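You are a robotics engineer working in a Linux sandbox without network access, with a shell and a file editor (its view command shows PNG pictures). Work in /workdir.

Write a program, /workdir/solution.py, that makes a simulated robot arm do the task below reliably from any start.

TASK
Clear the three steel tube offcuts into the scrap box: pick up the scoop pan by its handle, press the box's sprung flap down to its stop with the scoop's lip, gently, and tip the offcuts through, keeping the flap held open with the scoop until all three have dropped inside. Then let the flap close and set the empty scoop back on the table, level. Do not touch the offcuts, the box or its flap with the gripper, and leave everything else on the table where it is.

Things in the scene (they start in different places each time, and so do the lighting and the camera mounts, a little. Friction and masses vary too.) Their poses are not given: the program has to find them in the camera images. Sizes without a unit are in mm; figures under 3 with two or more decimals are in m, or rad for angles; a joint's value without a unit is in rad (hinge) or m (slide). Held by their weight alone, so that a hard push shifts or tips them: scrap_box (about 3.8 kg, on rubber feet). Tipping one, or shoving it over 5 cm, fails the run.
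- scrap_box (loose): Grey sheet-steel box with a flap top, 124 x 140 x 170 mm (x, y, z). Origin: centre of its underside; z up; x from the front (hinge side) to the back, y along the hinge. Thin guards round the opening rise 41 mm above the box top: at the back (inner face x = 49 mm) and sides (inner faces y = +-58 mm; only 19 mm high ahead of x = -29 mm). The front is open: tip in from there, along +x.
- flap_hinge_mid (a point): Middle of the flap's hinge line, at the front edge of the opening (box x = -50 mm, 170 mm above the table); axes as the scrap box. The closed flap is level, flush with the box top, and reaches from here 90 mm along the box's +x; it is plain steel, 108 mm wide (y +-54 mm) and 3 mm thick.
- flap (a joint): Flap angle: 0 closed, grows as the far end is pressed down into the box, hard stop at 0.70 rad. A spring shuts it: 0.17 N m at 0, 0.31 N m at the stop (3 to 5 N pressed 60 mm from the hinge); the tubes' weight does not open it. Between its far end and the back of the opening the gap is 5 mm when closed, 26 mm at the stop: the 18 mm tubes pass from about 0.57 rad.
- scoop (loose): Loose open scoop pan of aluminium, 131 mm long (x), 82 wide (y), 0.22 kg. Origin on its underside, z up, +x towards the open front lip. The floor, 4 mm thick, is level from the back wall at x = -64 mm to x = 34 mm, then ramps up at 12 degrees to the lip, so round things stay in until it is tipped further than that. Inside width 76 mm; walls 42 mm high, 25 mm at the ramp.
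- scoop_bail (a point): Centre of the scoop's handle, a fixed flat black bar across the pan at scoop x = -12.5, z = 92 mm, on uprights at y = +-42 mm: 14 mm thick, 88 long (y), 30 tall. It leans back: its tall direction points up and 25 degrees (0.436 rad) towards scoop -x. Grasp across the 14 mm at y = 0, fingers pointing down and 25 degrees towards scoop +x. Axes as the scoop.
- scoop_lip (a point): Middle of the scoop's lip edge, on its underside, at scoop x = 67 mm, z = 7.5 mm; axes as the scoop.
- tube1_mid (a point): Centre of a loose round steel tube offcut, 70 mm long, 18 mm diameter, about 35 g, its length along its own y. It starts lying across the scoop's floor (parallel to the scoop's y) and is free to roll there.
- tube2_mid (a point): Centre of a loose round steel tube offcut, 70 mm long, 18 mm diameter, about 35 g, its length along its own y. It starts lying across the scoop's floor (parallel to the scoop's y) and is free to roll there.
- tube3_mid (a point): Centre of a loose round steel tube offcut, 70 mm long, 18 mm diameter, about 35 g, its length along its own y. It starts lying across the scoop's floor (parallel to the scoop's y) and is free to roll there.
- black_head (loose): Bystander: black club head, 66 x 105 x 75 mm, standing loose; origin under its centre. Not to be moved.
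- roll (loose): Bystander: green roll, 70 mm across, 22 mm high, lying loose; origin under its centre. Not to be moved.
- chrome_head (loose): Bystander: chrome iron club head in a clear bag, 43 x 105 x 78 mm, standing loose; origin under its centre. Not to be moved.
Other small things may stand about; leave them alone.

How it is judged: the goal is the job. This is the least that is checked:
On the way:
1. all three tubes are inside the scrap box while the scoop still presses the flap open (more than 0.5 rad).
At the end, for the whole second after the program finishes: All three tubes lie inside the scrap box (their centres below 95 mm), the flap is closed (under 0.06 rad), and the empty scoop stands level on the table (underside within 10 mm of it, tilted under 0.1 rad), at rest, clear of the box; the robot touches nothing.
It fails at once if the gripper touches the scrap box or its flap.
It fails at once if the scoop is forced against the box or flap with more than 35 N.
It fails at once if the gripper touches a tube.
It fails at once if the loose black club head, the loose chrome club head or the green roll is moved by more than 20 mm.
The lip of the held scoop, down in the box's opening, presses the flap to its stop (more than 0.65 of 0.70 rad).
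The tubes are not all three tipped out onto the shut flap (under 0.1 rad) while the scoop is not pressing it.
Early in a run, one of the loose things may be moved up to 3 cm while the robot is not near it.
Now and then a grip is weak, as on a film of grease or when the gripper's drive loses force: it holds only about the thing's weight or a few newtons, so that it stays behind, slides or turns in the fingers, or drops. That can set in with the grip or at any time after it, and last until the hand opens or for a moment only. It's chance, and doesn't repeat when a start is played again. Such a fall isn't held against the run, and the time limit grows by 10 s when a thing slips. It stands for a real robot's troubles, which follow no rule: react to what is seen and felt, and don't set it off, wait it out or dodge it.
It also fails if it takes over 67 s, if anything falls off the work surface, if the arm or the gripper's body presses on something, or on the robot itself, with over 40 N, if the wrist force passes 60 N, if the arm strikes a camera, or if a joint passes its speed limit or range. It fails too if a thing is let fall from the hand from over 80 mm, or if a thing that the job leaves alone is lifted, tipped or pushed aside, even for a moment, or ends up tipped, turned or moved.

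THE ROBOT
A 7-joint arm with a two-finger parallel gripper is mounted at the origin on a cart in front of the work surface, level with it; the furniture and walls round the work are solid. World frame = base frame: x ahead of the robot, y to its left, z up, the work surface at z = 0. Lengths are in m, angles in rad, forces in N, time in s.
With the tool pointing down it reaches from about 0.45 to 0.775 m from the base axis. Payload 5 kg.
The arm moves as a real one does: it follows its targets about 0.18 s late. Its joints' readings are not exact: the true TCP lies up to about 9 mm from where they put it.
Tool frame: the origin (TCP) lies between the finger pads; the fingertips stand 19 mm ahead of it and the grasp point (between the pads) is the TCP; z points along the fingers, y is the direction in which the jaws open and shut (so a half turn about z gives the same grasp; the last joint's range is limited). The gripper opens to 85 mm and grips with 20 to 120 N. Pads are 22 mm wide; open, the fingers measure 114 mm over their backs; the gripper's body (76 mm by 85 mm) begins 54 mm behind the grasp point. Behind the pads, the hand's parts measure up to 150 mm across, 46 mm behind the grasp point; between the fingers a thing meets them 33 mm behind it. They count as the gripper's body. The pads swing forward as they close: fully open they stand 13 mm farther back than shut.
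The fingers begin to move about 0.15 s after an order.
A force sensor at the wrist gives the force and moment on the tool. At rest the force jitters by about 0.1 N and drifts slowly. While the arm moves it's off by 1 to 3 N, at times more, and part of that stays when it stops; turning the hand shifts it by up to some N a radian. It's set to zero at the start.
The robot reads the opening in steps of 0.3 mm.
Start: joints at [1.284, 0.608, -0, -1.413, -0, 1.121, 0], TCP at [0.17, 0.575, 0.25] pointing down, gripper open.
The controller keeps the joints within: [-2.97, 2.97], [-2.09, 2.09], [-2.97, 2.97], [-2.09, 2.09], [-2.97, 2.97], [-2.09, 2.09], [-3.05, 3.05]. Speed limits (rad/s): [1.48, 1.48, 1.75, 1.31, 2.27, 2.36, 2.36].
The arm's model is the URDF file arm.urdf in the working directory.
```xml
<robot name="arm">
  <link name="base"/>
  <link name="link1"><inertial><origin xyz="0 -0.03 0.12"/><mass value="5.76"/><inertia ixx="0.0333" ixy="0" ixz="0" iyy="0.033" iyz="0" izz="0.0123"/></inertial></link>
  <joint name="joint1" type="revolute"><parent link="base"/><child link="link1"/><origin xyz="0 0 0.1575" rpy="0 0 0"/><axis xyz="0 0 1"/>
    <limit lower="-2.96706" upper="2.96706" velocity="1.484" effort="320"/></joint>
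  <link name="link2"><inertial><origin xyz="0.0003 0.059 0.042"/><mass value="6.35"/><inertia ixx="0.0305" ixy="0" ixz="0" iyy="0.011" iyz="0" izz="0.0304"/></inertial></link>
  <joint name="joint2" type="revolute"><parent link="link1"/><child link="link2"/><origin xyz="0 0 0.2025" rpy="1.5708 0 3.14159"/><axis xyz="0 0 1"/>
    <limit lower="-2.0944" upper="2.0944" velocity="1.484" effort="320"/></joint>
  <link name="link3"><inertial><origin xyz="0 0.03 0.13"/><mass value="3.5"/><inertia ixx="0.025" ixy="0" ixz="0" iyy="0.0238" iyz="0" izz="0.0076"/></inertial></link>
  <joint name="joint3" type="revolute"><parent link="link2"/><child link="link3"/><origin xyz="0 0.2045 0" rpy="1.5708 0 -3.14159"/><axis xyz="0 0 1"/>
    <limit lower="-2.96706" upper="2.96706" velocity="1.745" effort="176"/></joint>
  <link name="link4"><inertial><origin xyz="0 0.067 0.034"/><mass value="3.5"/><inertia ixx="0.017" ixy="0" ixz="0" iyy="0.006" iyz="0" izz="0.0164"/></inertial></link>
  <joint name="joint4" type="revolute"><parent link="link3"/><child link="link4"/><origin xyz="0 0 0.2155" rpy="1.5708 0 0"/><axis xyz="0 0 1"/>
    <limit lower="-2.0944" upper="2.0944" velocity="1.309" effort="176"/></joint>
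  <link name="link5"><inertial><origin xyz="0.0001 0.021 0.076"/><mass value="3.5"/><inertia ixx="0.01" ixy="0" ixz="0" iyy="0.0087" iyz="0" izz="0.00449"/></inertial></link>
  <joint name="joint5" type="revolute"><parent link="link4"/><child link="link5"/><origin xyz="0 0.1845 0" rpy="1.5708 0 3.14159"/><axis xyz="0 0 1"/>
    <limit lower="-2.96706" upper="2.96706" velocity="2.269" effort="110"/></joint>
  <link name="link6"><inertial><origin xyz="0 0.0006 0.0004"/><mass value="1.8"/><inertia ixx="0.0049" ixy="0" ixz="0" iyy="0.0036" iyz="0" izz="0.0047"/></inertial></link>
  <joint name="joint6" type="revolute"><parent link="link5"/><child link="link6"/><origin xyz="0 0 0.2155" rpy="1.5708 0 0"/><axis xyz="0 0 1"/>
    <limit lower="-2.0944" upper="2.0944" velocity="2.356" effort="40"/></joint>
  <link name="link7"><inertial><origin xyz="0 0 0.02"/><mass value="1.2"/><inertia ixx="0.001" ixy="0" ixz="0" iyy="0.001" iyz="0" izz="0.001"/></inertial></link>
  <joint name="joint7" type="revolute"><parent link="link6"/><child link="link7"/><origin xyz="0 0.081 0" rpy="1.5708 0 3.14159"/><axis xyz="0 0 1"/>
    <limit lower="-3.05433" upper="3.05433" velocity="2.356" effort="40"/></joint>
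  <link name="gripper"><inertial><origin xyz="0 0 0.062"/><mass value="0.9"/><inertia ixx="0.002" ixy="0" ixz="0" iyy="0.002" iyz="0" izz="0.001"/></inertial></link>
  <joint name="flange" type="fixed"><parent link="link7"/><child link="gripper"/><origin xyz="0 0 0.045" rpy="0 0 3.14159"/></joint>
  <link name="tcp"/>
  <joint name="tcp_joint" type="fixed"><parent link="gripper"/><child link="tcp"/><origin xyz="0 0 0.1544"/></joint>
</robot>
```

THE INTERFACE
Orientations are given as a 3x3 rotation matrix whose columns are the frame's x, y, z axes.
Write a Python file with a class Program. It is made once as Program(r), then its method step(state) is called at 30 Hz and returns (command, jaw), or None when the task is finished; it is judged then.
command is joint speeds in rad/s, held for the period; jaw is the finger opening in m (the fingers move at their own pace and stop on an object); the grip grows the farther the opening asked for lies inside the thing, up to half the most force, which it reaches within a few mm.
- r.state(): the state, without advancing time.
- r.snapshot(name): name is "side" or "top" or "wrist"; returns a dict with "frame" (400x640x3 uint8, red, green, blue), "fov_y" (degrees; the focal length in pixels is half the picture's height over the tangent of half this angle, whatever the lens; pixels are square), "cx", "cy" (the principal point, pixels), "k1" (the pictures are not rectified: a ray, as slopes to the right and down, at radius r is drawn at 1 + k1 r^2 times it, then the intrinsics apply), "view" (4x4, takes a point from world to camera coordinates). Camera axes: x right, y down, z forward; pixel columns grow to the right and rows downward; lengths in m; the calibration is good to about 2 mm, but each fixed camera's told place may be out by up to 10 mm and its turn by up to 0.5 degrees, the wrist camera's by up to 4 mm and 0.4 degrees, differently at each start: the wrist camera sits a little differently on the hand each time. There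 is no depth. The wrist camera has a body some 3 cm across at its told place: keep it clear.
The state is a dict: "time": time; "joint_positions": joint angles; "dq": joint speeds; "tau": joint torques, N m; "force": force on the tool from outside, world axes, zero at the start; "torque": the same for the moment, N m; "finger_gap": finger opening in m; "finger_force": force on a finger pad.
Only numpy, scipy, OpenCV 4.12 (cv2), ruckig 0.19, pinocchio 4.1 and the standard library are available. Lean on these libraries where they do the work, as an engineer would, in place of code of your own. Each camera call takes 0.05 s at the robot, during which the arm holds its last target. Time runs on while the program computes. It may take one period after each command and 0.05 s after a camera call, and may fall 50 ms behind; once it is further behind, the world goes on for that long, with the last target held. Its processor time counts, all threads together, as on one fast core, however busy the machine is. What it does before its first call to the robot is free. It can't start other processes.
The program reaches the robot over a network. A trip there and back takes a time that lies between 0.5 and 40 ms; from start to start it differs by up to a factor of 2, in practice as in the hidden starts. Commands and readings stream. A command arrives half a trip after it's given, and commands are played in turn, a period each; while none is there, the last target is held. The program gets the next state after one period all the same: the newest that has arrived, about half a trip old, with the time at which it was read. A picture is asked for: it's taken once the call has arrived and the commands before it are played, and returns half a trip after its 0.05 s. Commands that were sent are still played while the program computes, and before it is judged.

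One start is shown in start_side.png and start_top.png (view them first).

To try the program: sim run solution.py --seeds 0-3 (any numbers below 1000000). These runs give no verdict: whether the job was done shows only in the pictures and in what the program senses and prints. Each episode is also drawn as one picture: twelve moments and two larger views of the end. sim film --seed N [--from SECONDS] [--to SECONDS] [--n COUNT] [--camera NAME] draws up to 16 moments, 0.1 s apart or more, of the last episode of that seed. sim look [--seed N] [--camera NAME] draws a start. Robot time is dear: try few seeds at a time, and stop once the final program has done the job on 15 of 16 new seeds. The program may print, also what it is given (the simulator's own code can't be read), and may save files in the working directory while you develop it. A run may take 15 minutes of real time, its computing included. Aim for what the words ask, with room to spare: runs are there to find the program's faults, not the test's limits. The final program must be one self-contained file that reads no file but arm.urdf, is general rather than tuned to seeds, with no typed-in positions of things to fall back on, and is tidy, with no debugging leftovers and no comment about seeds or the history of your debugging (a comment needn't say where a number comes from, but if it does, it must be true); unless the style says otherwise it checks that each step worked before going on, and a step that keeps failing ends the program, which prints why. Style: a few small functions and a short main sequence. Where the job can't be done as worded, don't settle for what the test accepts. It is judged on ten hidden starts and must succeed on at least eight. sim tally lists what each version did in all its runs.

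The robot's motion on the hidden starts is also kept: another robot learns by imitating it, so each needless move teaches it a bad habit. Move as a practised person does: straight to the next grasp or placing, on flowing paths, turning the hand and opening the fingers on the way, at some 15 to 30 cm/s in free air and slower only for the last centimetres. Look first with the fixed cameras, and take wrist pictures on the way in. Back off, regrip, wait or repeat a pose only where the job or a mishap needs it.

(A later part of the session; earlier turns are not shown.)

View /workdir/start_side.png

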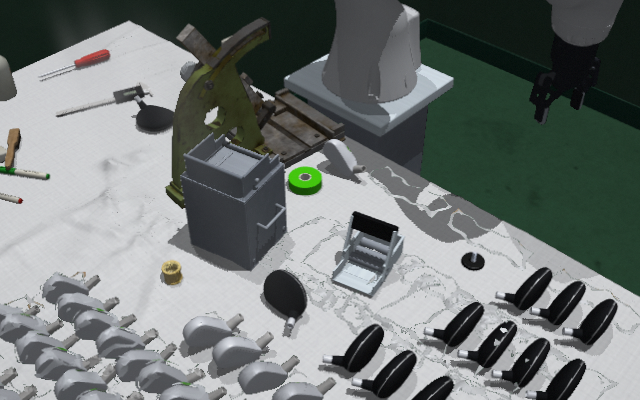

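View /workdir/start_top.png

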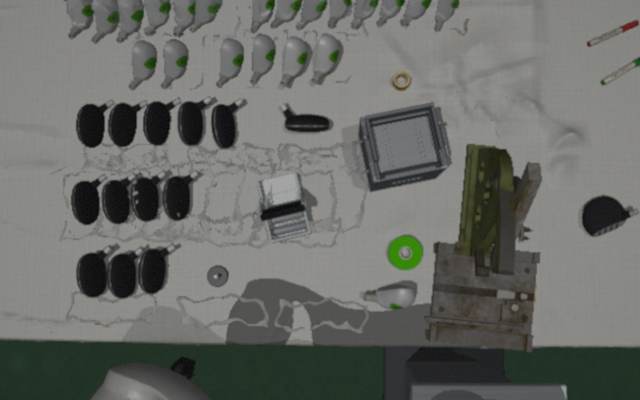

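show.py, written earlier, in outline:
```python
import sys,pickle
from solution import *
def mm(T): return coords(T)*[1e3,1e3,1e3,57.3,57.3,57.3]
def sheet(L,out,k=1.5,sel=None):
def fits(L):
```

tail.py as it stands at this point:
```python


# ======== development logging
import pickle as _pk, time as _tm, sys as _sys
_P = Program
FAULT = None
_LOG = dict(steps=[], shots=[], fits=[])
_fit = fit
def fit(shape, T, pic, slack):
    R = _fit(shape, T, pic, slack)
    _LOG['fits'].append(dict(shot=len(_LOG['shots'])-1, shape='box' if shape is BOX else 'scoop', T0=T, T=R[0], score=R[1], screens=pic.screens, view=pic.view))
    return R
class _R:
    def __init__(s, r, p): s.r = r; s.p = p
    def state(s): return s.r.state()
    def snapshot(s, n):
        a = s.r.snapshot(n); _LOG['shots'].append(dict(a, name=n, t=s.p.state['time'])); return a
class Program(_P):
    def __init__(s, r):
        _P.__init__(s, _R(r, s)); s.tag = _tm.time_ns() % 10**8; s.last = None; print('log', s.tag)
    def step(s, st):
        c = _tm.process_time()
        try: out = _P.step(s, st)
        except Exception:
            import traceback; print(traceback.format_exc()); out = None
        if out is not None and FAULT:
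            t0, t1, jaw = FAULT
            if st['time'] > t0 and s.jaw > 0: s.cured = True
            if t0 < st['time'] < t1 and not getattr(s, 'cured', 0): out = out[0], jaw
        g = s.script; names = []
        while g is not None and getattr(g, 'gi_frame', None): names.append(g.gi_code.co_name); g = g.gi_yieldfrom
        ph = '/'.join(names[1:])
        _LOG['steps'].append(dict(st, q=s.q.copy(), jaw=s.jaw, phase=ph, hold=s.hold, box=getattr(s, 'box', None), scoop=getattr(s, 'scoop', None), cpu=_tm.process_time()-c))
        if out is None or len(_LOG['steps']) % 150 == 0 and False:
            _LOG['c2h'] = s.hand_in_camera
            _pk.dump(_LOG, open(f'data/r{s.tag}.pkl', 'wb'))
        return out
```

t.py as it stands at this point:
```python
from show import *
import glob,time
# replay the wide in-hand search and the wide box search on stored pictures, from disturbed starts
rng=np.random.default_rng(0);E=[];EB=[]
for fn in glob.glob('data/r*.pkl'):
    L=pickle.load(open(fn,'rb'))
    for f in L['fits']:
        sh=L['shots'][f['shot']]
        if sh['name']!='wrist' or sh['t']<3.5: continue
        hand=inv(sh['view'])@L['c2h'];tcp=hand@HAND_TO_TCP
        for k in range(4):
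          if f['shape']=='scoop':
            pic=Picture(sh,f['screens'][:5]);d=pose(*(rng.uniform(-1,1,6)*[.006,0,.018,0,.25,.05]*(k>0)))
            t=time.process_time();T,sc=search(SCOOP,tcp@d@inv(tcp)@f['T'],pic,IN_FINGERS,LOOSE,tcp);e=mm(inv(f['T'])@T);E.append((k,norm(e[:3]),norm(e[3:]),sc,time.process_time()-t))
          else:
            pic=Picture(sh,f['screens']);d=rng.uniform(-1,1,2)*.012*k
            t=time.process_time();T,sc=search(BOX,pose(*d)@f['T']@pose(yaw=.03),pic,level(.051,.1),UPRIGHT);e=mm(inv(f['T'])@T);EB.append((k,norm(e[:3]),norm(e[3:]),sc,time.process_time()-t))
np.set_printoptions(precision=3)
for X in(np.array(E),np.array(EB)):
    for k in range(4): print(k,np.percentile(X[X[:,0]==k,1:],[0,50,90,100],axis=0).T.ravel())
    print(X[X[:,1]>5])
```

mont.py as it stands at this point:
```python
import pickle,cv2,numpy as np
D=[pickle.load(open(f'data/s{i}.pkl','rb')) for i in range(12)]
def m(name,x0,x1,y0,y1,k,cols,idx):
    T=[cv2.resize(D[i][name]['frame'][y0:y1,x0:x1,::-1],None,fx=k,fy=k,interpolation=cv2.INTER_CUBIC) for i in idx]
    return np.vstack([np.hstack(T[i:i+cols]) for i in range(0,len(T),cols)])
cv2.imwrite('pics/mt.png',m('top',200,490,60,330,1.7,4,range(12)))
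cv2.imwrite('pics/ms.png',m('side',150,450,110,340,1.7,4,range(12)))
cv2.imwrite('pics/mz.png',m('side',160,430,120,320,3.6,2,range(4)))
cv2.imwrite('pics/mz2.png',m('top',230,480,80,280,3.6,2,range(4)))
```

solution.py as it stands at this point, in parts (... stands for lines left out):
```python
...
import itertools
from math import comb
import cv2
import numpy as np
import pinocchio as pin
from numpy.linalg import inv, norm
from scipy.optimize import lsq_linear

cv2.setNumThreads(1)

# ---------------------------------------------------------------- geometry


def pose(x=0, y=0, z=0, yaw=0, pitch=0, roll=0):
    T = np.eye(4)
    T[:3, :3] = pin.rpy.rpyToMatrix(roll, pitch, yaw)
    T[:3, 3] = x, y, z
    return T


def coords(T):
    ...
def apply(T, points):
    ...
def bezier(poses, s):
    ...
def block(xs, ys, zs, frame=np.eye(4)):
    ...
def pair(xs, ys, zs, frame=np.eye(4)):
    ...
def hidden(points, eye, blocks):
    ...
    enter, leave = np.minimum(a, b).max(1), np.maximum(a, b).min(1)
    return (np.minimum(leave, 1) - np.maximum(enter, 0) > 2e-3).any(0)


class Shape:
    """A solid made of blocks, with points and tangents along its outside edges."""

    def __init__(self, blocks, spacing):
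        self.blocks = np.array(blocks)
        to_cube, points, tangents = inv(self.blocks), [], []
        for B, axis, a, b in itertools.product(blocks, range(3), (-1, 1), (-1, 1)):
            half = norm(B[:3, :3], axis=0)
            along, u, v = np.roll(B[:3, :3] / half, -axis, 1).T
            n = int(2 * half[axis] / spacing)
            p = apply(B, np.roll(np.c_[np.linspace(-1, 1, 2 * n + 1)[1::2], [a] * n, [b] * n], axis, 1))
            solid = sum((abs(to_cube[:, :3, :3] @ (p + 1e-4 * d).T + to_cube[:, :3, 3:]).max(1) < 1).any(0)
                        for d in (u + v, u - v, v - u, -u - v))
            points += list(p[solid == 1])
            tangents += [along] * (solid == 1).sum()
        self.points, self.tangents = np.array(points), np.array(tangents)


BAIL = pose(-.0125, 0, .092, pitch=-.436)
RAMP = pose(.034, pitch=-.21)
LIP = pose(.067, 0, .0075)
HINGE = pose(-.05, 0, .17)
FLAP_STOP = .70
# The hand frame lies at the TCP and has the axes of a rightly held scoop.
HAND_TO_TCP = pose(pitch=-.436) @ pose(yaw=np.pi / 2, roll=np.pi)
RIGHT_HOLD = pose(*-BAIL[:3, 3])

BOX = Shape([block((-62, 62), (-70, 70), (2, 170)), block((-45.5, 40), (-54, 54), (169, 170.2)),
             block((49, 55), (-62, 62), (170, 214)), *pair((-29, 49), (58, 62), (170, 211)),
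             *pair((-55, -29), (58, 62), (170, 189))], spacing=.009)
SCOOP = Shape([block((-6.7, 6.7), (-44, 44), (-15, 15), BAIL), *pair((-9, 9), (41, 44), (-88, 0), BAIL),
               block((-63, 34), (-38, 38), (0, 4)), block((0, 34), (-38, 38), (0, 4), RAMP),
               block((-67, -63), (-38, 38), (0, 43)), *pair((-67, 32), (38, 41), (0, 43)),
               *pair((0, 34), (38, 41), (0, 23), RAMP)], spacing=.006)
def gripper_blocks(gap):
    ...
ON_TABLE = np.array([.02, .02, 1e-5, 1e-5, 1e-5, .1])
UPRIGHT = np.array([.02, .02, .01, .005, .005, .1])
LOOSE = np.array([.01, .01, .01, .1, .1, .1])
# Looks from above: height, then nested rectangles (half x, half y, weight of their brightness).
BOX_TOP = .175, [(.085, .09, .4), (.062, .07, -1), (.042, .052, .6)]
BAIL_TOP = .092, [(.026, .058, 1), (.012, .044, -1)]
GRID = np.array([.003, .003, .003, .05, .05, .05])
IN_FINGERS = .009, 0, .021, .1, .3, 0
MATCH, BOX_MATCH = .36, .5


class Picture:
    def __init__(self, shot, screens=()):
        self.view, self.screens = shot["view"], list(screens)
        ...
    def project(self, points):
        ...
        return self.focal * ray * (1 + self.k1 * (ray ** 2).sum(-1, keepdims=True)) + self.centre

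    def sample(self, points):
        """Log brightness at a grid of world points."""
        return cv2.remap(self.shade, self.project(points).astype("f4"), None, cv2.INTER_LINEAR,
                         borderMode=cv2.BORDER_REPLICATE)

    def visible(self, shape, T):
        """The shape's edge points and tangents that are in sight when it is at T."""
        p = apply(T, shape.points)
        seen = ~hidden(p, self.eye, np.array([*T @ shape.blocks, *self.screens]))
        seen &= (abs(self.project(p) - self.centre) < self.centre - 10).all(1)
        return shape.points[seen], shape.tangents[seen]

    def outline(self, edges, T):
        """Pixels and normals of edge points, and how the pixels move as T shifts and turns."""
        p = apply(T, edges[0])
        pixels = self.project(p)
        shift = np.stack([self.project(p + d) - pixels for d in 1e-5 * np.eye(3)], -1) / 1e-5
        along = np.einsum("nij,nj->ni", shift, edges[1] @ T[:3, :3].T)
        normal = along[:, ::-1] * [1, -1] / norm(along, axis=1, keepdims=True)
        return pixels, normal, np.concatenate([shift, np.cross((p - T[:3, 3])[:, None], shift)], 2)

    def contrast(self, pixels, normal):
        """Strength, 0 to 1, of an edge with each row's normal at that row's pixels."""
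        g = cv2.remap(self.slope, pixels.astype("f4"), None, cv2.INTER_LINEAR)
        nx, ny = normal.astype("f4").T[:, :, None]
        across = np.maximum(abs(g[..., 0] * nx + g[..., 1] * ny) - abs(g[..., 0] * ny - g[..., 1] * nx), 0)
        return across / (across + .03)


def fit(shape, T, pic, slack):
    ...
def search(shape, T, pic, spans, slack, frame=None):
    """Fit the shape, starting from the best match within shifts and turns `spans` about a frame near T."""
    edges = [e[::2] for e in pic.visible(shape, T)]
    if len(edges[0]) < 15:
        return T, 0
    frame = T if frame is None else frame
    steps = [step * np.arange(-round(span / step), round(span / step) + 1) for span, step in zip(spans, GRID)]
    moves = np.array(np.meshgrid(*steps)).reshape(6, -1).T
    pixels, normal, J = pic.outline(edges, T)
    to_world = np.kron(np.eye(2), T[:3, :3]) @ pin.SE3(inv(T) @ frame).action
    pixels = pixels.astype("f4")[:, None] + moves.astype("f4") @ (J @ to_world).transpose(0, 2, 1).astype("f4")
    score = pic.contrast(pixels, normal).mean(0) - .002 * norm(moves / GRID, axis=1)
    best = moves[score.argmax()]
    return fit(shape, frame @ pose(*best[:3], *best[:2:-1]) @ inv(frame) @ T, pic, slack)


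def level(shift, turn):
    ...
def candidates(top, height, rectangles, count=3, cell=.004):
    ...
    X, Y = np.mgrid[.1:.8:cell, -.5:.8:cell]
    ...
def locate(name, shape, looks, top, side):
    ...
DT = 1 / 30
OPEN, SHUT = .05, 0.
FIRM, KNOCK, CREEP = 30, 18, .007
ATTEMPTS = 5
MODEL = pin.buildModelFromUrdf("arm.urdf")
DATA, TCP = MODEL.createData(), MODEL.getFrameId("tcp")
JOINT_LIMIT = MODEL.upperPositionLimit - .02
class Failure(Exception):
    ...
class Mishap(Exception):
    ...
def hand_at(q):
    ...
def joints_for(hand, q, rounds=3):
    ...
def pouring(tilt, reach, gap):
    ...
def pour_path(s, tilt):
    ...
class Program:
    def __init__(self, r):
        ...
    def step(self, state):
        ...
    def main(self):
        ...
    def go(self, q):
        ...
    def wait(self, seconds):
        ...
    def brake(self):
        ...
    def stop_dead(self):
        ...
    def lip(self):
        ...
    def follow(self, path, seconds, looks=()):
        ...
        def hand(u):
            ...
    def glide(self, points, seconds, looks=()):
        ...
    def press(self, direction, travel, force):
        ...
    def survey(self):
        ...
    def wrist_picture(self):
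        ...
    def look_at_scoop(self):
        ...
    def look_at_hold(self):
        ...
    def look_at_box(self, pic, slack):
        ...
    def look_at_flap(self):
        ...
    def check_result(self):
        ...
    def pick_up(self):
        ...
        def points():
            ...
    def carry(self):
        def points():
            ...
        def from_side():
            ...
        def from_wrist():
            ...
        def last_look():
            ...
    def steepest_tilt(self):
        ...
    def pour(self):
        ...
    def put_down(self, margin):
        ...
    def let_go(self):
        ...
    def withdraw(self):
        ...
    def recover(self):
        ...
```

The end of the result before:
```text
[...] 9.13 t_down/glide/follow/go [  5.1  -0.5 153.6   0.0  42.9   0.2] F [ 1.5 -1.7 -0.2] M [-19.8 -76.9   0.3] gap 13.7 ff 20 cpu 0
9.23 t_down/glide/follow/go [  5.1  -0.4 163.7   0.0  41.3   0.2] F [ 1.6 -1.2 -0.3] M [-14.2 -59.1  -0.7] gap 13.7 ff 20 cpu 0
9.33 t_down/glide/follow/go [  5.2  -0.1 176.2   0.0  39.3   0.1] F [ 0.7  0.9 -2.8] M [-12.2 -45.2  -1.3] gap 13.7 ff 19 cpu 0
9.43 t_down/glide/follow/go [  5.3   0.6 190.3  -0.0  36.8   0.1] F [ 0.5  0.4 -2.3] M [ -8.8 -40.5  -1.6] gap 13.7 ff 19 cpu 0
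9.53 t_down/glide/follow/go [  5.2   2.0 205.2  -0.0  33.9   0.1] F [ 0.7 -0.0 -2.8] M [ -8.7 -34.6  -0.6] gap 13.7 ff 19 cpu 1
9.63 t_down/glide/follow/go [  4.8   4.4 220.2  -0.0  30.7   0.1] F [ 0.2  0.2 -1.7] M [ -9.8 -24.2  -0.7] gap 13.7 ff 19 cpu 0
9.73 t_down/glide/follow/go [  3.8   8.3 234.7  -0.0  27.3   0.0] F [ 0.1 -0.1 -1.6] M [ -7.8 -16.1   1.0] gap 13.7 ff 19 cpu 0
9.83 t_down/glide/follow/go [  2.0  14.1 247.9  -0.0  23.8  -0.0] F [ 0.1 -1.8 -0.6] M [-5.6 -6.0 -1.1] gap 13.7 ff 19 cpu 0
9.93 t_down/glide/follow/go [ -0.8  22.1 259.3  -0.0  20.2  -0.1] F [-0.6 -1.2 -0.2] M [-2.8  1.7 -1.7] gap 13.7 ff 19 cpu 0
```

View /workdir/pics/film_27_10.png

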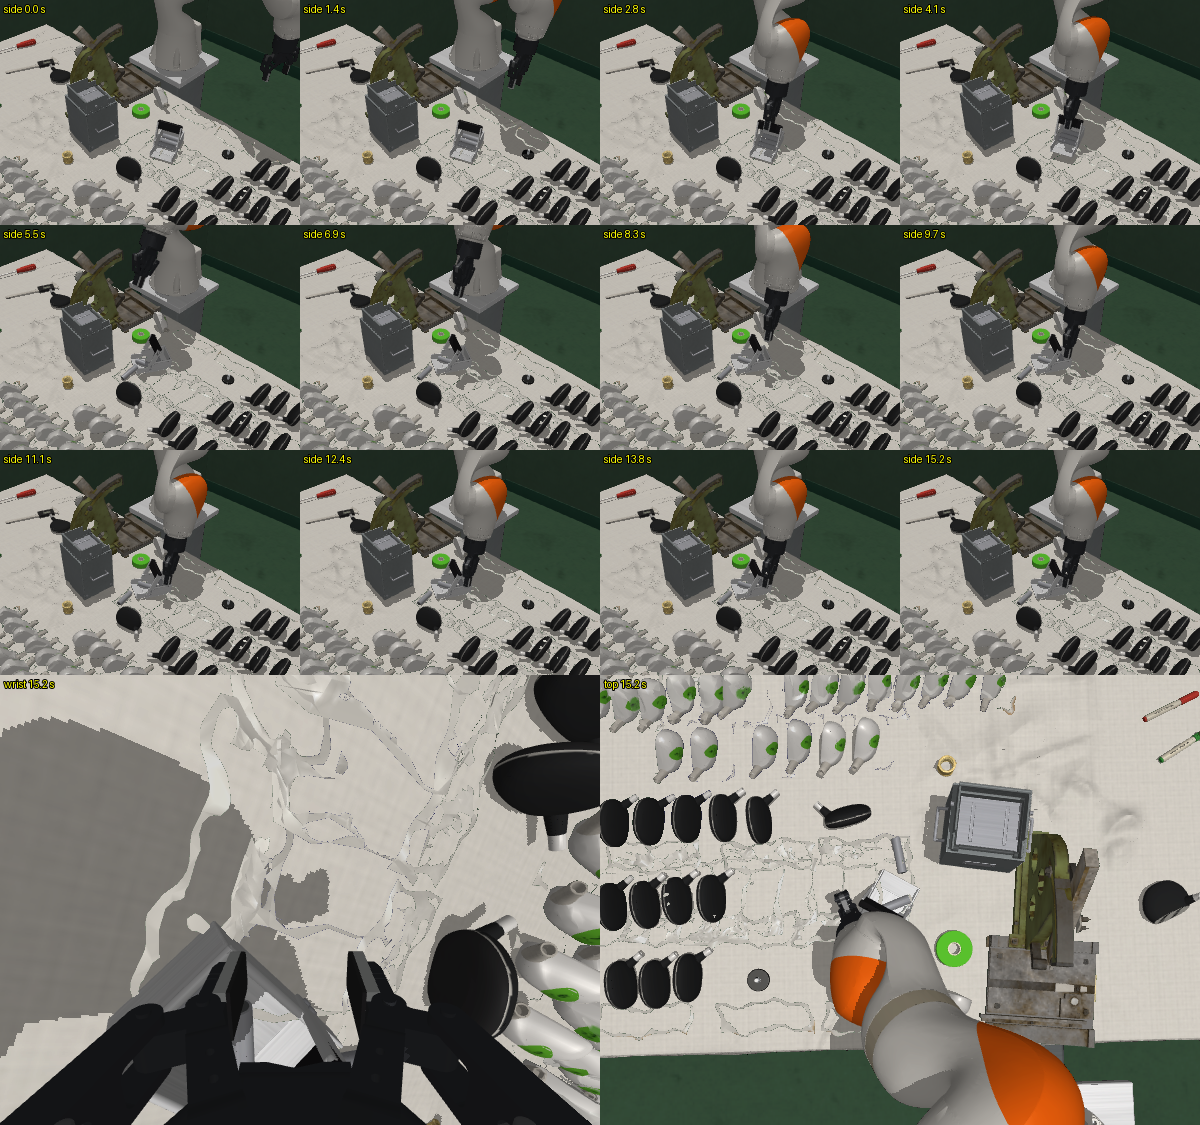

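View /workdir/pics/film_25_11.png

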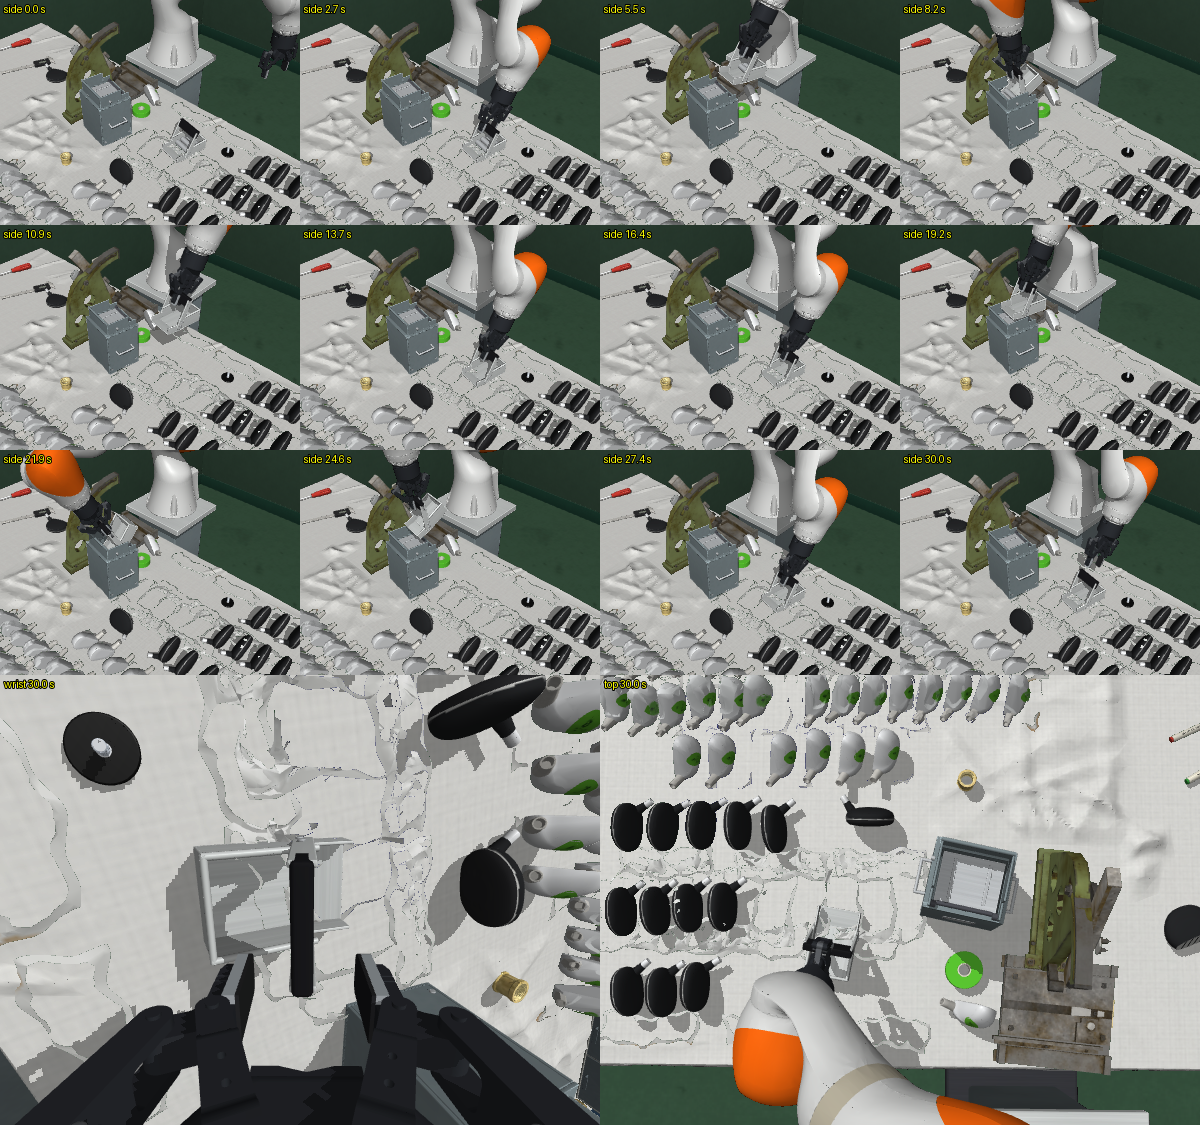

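```bash
cd /workdir; python - <<'E'
from show import *
L=pickle.load(open('data/r14019447.pkl','rb'));sheet(L,'pics/a.png',2.5,[5,7,8,3])
E
```

View /workdir/pics/a.png

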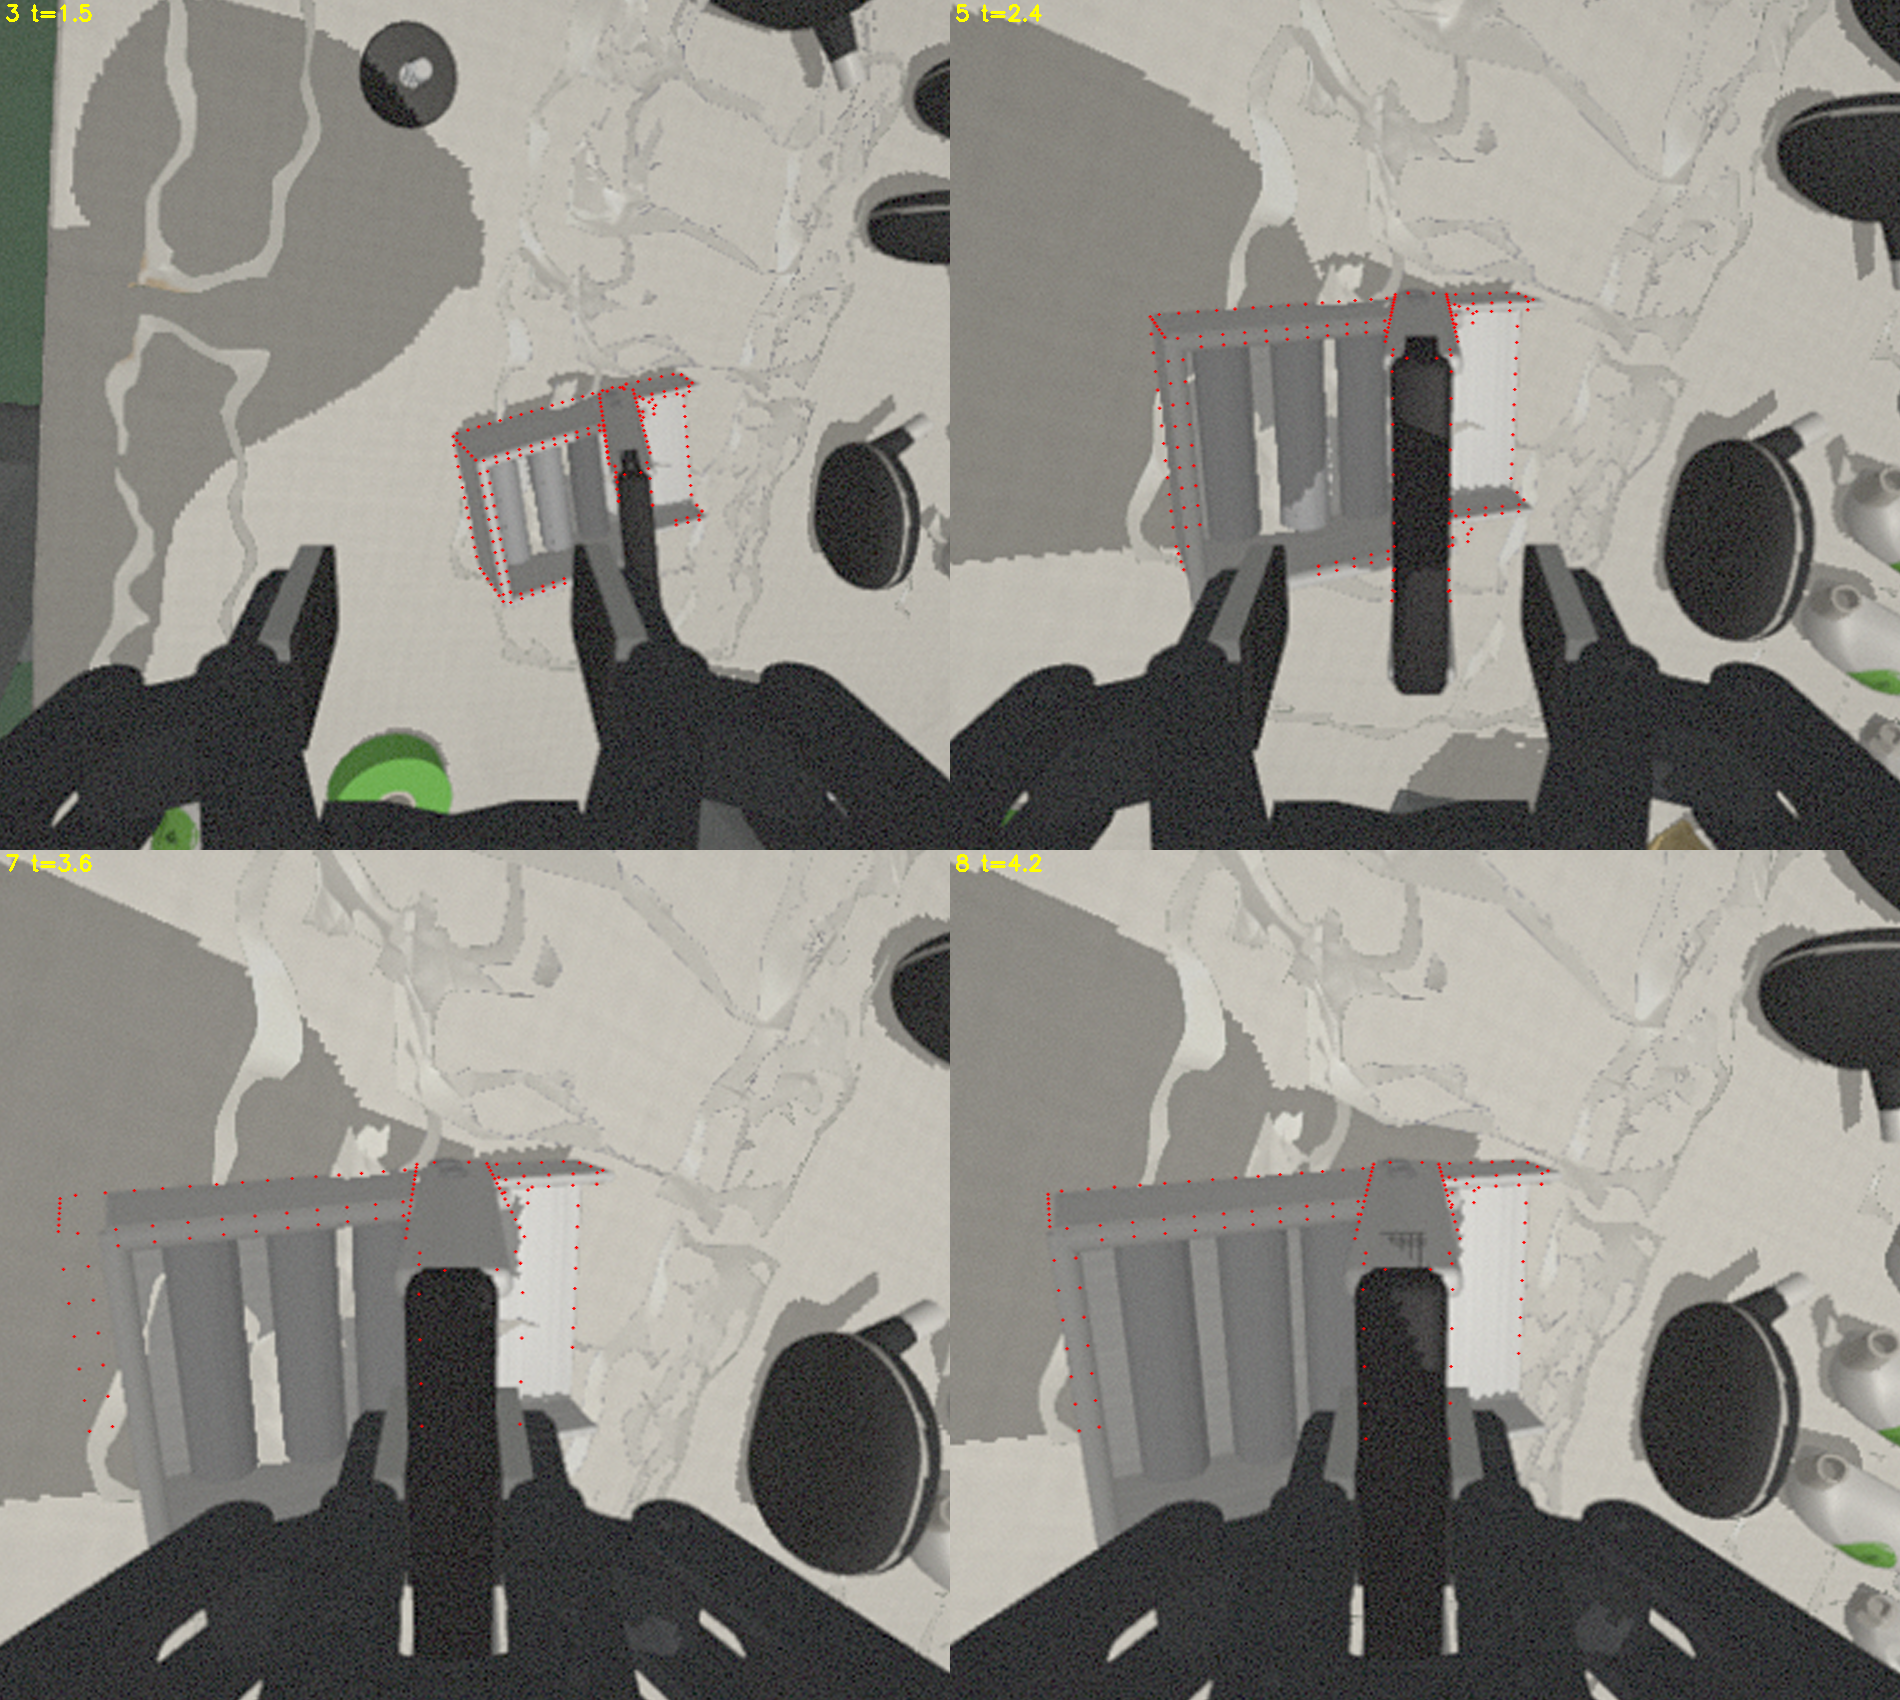

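```bash
cd /workdir; python - <<'E'
s=open('solution.py').read()
a=s.index("    def visible(");b=s.index("    def outline(")
s=s[:a]+'''    def visible(self, shape, T):
        """The shape's edge points and tangents that are in sight when it is at T, some 4 pixels apart."""
        p = apply(T, shape.points)
        pixels = self.project(p)
        length = norm(self.project(apply(T, shape.points + SPACING * shape.tangents)) - pixels, axis=1)
        seen = np.diff(np.cumsum(length) // 4, prepend=0) > 0
        seen &= (abs(pixels - self.centre) < self.centre - 10).all(1)
        seen[seen] = ~hidden(p[seen], self.eye, np.array([*T @ shape.blocks, *self.screens]))
        return shape.points[seen], shape.tangents[seen]

'''+s[b:]
s=s.replace("blocks, spacing)","blocks)").replace("/ spacing","/ SPACING").replace(", spacing=.009","").replace(", spacing=.006","")
s=s.replace("def pose(x=0","SPACING = .002\n\n\ndef pose(x=0").replace("geometry\n\n\nSPACING","geometry\n\nSPACING")
s=s.replace("IN_FINGERS = .009, 0, .021, .1, .3, 0","IN_FINGERS = .009, .003, .021, .05, .25, 0")
s=s.replace("    return fit(shape, frame @ pose(*best[:3], *best[:2:-1]) @ inv(frame) @ T, pic, slack)","""    stayed = fit(shape, T, pic, slack)
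    moved = fit(shape, frame @ pose(*best[:3], *best[:2:-1]) @ inv(frame) @ T, pic, slack)
    return moved if moved[1] > stayed[1] + .01 else stayed""")
s=s.replace("edges = [e[::2] for e in pic.visible(shape, T)]\n    if len(edges[0]) < 15:","edges = [e[::3] for e in pic.visible(shape, T)]\n    if len(edges[0]) < 10:")
s=s.replace("across + .03","across + .02")
open('solution.py','w').write(s)
t=open('tail.py').read()
t=t.replace("_fit = fit\ndef fit(shape, T, pic, slack):\n    R = _fit(shape, T, pic, slack)","_search = search\ndef search(shape, T, pic, *a):\n    R = _search(shape, T, pic, *a)")
open('tail.py','w').write(t)
E
cat > rep.py <<'E'
from show import *
import glob,time
rng=np.random.default_rng(0);E=[];EB=[];EA=[];N=[]
for fn in sorted(glob.glob('data/r*.pkl')):
    L=pickle.load(open(fn,'rb'));hold=RIGHT_HOLD;row=[];rb=[];ra=[]
    for f in L['fits']:
        sh=L['shots'][f['shot']]
        st=[s for s in L['steps'] if s['time']<=sh['t']+.001]
        if sh['name']!='wrist' or not st: continue
        hand=inv(sh['view'])@L['c2h'];tcp=hand@HAND_TO_TCP
        if f['shape']=='scoop' and st[-1]['jaw']>0:
            if f['score']<.3: continue
            pic=Picture(sh,f['screens'][:5]);d=rng.uniform(-1,1,2)*.04
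            t=time.process_time();T,sc=search(SCOOP,pose(*d)@f['T']@pose(yaw=rng.uniform(-.12,.12)),pic,level(.048,.2),UPRIGHT);e=mm(inv(f['T'])@T);EA.append((0,norm(e[:3]),norm(e[3:]),sc,time.process_time()-t));continue
        if f['shape']=='scoop':
            pic=Picture(sh,f['screens'][:5]);T0,sc=search(SCOOP,hand@hold,pic,IN_FINGERS,LOOSE,tcp)
            if st[-1]['finger_force']<1: N.append(sc);continue
            hold=inv(hand)@T0;row.append((*mm(inv(RIGHT_HOLD)@hold),sc*100))
        for k in range(3):
          if f['shape']=='scoop':
            d=pose(*(rng.uniform(-1,1,6)*[.006,0,.018,0,.22,.04]*(k>0)))
            t=time.process_time();T,sc=search(SCOOP,tcp@d@inv(tcp)@T0,pic,IN_FINGERS,LOOSE,tcp);e=mm(inv(T0)@T);E.append((k,norm(e[:3]),norm(e[3:]),sc,time.process_time()-t))
          else:
            pic=Picture(sh,f['screens']);d=rng.uniform(-1,1,2)*.012*k
            t=time.process_time();T,sc=search(BOX,pose(*d)@f['T']@pose(yaw=.03),pic,level(.051,.1),UPRIGHT);e=mm(inv(f['T'])@T);EB.append((k,norm(e[:3]),norm(e[3:]),sc,time.process_time()-t))
    row=np.array(row);print(fn,np.median(row,0),np.ptp(row,axis=0),row[:,6].min().round())
np.set_printoptions(precision=3);print('empty hand',np.array(N))
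for X in(np.array(E),np.array(EB),np.array(EA)):
    for k in set(X[:,0]): print(k,np.percentile(X[X[:,0]==k,1:],[0,50,90,100],axis=0).T.ravel())
    print(len(X),X[X[:,1]>5])
for i in range(12):
    d=pickle.load(open(f'data/s{i}.pkl','rb'));top,side=Picture(d['top']),Picture(d['side']);o=[]
    for sh,lk in((SCOOP,BAIL_TOP),(BOX,BOX_TOP)):
        r=[]
        for g in candidates(top,*lk):
            A,a=search(sh,g,top,level(.021,.15),ON_TABLE);B,b=search(sh,A,side,level(.03,0),ON_TABLE);r.append(((a+b)/2,*coords(A)[[0,1,3]]))
        r.sort(reverse=True);o+=[*r[0],r[1][0]]
    print(np.array(o))
E
OMP_NUM_THREADS=1 python rep.py
```

```text
data/r13842635.pkl [ 0.1  0.1  2.9  0.1  0.1 -0.2 64.3] [0.8 0.9 1.5 0.4 0.4 0.8 5.7] 59.0
data/r14019447.pkl [-3.6  0.1  2.8 -0.1 -0.1 -0.6 54.7] [0.5 0.1 0.0 0.0 0.3 0.0 2.0] 54.0
data/r19510147.pkl [ 1.2  0.0  3.0  0.3 -0.5 -0.2 67.6] [1.8 0.9 5.9 0.3 1.0 0.6 9.7] 62.0
data/r24180781.pkl [-2.2  0.1  4.0 -0.1 -0.6 -0.2 66.9] [1.6 1.6 2.1 0.5 0.2 1.8 5.2] 63.0
data/r30273004.pkl [-3.2  0.3  1.5  0.1 -0.1 -0.6 60.1] [1.1 1.3 3.1 0.3 0.4 1.2 8.9] 56.0
data/r33767289.pkl [-1.6  0.3  3.3 -0.0 -0.5 -0.2 64.9] [ 1.0  0.4  1.9  0.5  0.8  1.0 10.6] 57.0
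data/r42979856.pkl [ 1.2  0.3  3.3  0.1 -0.4 -0.5 58.4] [1.4 3.1 2.0 0.9 0.8 2.2 6.4] 57.0
data/r74327356.pkl [-0.7 -0.1  3.2  0.1 -0.2  0.2 57.5] [ 1.7  0.5  2.5  0.2  0.7  1.2 13.7] 49.0
data/r79053413.pkl [-0.3  0.2  4.4  0.1 -0.1 -0.6 67.7] [0.9 2.0 1.8 0.5 0.8 1.4 4.0] 66.0
data/r79967486.pkl [-0.8 -0.0  3.8  0.1 -0.2 -0.1 65.4] [0.7 1.5 2.0 0.2 0.7 1.2 8.9] 60.0
data/r80537156.pkl [ 1.8 -0.4 -0.3 -0.1 -0.4 -0.5 70.5] [ 1.5  1.8  3.4  0.7  0.6  0.7 12.4] 61.0
data/r88449916.pkl [-0.1 -0.1  3.9  0.0 -0.1 -0.2 69.5] [0.8 1.9 1.0 0.5 0.5 0.9 8.1] 63.0
empty hand [0.176 0.239]
0.0 [0.021 0.121 0.311 2.426 0.009 0.072 0.233 0.596 0.489 0.651 0.700 0.730 0.025 0.031 0.033 0.039]
1.0 [ 0.009  0.250  7.473 12.525  0.006  0.265  1.424  5.717  0.496  0.637  0.696  0.719  0.025  0.032  0.036  0.046]
2.0 [0.032 0.224 2.719 8.701 0.023 0.208 1.015 2.976 0.487 0.643 0.699 0.733 0.025 0.031 0.035 0.043]
240 [[ 1.000 12.094  0.391  0.506  0.033]
 [ 1.000  8.106  0.785  0.592  0.034]
 [ 2.000  5.447  1.971  0.605  0.033]
 [ 1.000  7.458  5.717  0.552  0.033]
 [ 2.000  7.520  1.008  0.543  0.028]
 [ 2.000  8.597  0.983  0.580  0.029]
 [ 1.000  7.616  2.549  0.549  0.031]
 [ 1.000  8.369  0.954  0.522  0.028]
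 [ 2.000  8.701  0.825  0.564  0.027]
 [ 1.000 12.525  1.421  0.562  0.038]
 [ 1.000  8.691  0.877  0.582  0.029]
 [ 2.000  8.521  0.899  0.582  0.031]
 [ 1.000  8.640  0.665  0.634  0.031]
 [ 1.000  6.032  2.116  0.674  0.027]
 [ 2.000  5.988  2.087  0.664  0.025]
 [ 1.000  9.939  0.667  0.631  0.030]]
0.0 [0.206 0.835 1.696 3.299 0.166 0.311 1.208 3.385 0.688 0.782 0.807 0.828 0.008 0.022 0.025 0.027]
1.0 [0.251 0.786 1.548 2.897 0.119 0.288 0.887 3.366 0.690 0.779 0.806 0.824 0.008 0.021 0.024 0.026]
2.0 [0.245 0.792 1.560 3.434 0.110 0.332 0.771 1.433 0.579 0.776 0.794 0.832 0.008 0.020 0.025 0.025]
84 []
0.0 [0.128 0.883 2.343 8.466 0.053 0.285 0.389 0.694 0.406 0.674 0.729 0.756 0.019 0.032 0.039 0.047]
47 [[0.000 8.466 0.473 0.591 0.033]
 [0.000 5.373 0.370 0.406 0.040]]
[ 0.631  0.464  0.416 -0.007  0.298  0.754  0.588  0.210  0.256  0.254]
[ 0.592  0.510  0.424 -0.262  0.297  0.715  0.586  0.153 -0.172  0.164]
[ 0.628  0.450  0.392 -0.162  0.301  0.732  0.567  0.139  0.076  0.268]
[ 0.612  0.528  0.432  0.249  0.320  0.701  0.609  0.149 -0.215  0.292]
[ 0.580  0.493  0.400 -0.172  0.277  0.720  0.615  0.170 -0.187  0.245]
[ 0.605  0.447  0.398 -0.275  0.271  0.756  0.613  0.187 -0.086  0.239]
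[ 0.553  0.539  0.411 -0.027  0.301  0.730  0.598  0.151 -0.028  0.136]
[ 0.594  0.472  0.429  0.341  0.288  0.742  0.606  0.194 -0.100  0.169]
[ 0.614  0.527  0.394 -0.027  0.316  0.717  0.582  0.195  0.175  0.251]
[ 0.555  0.492  0.388  0.351  0.304  0.710  0.625  0.149 -0.151  0.162]
[0.620 0.524 0.438 0.402 0.294 0.770 0.630 0.155 0.166 0.239]
[ 0.532  0.443  0.433 -0.175  0.291  0.656  0.557  0.165 -0.202  0.237]
```

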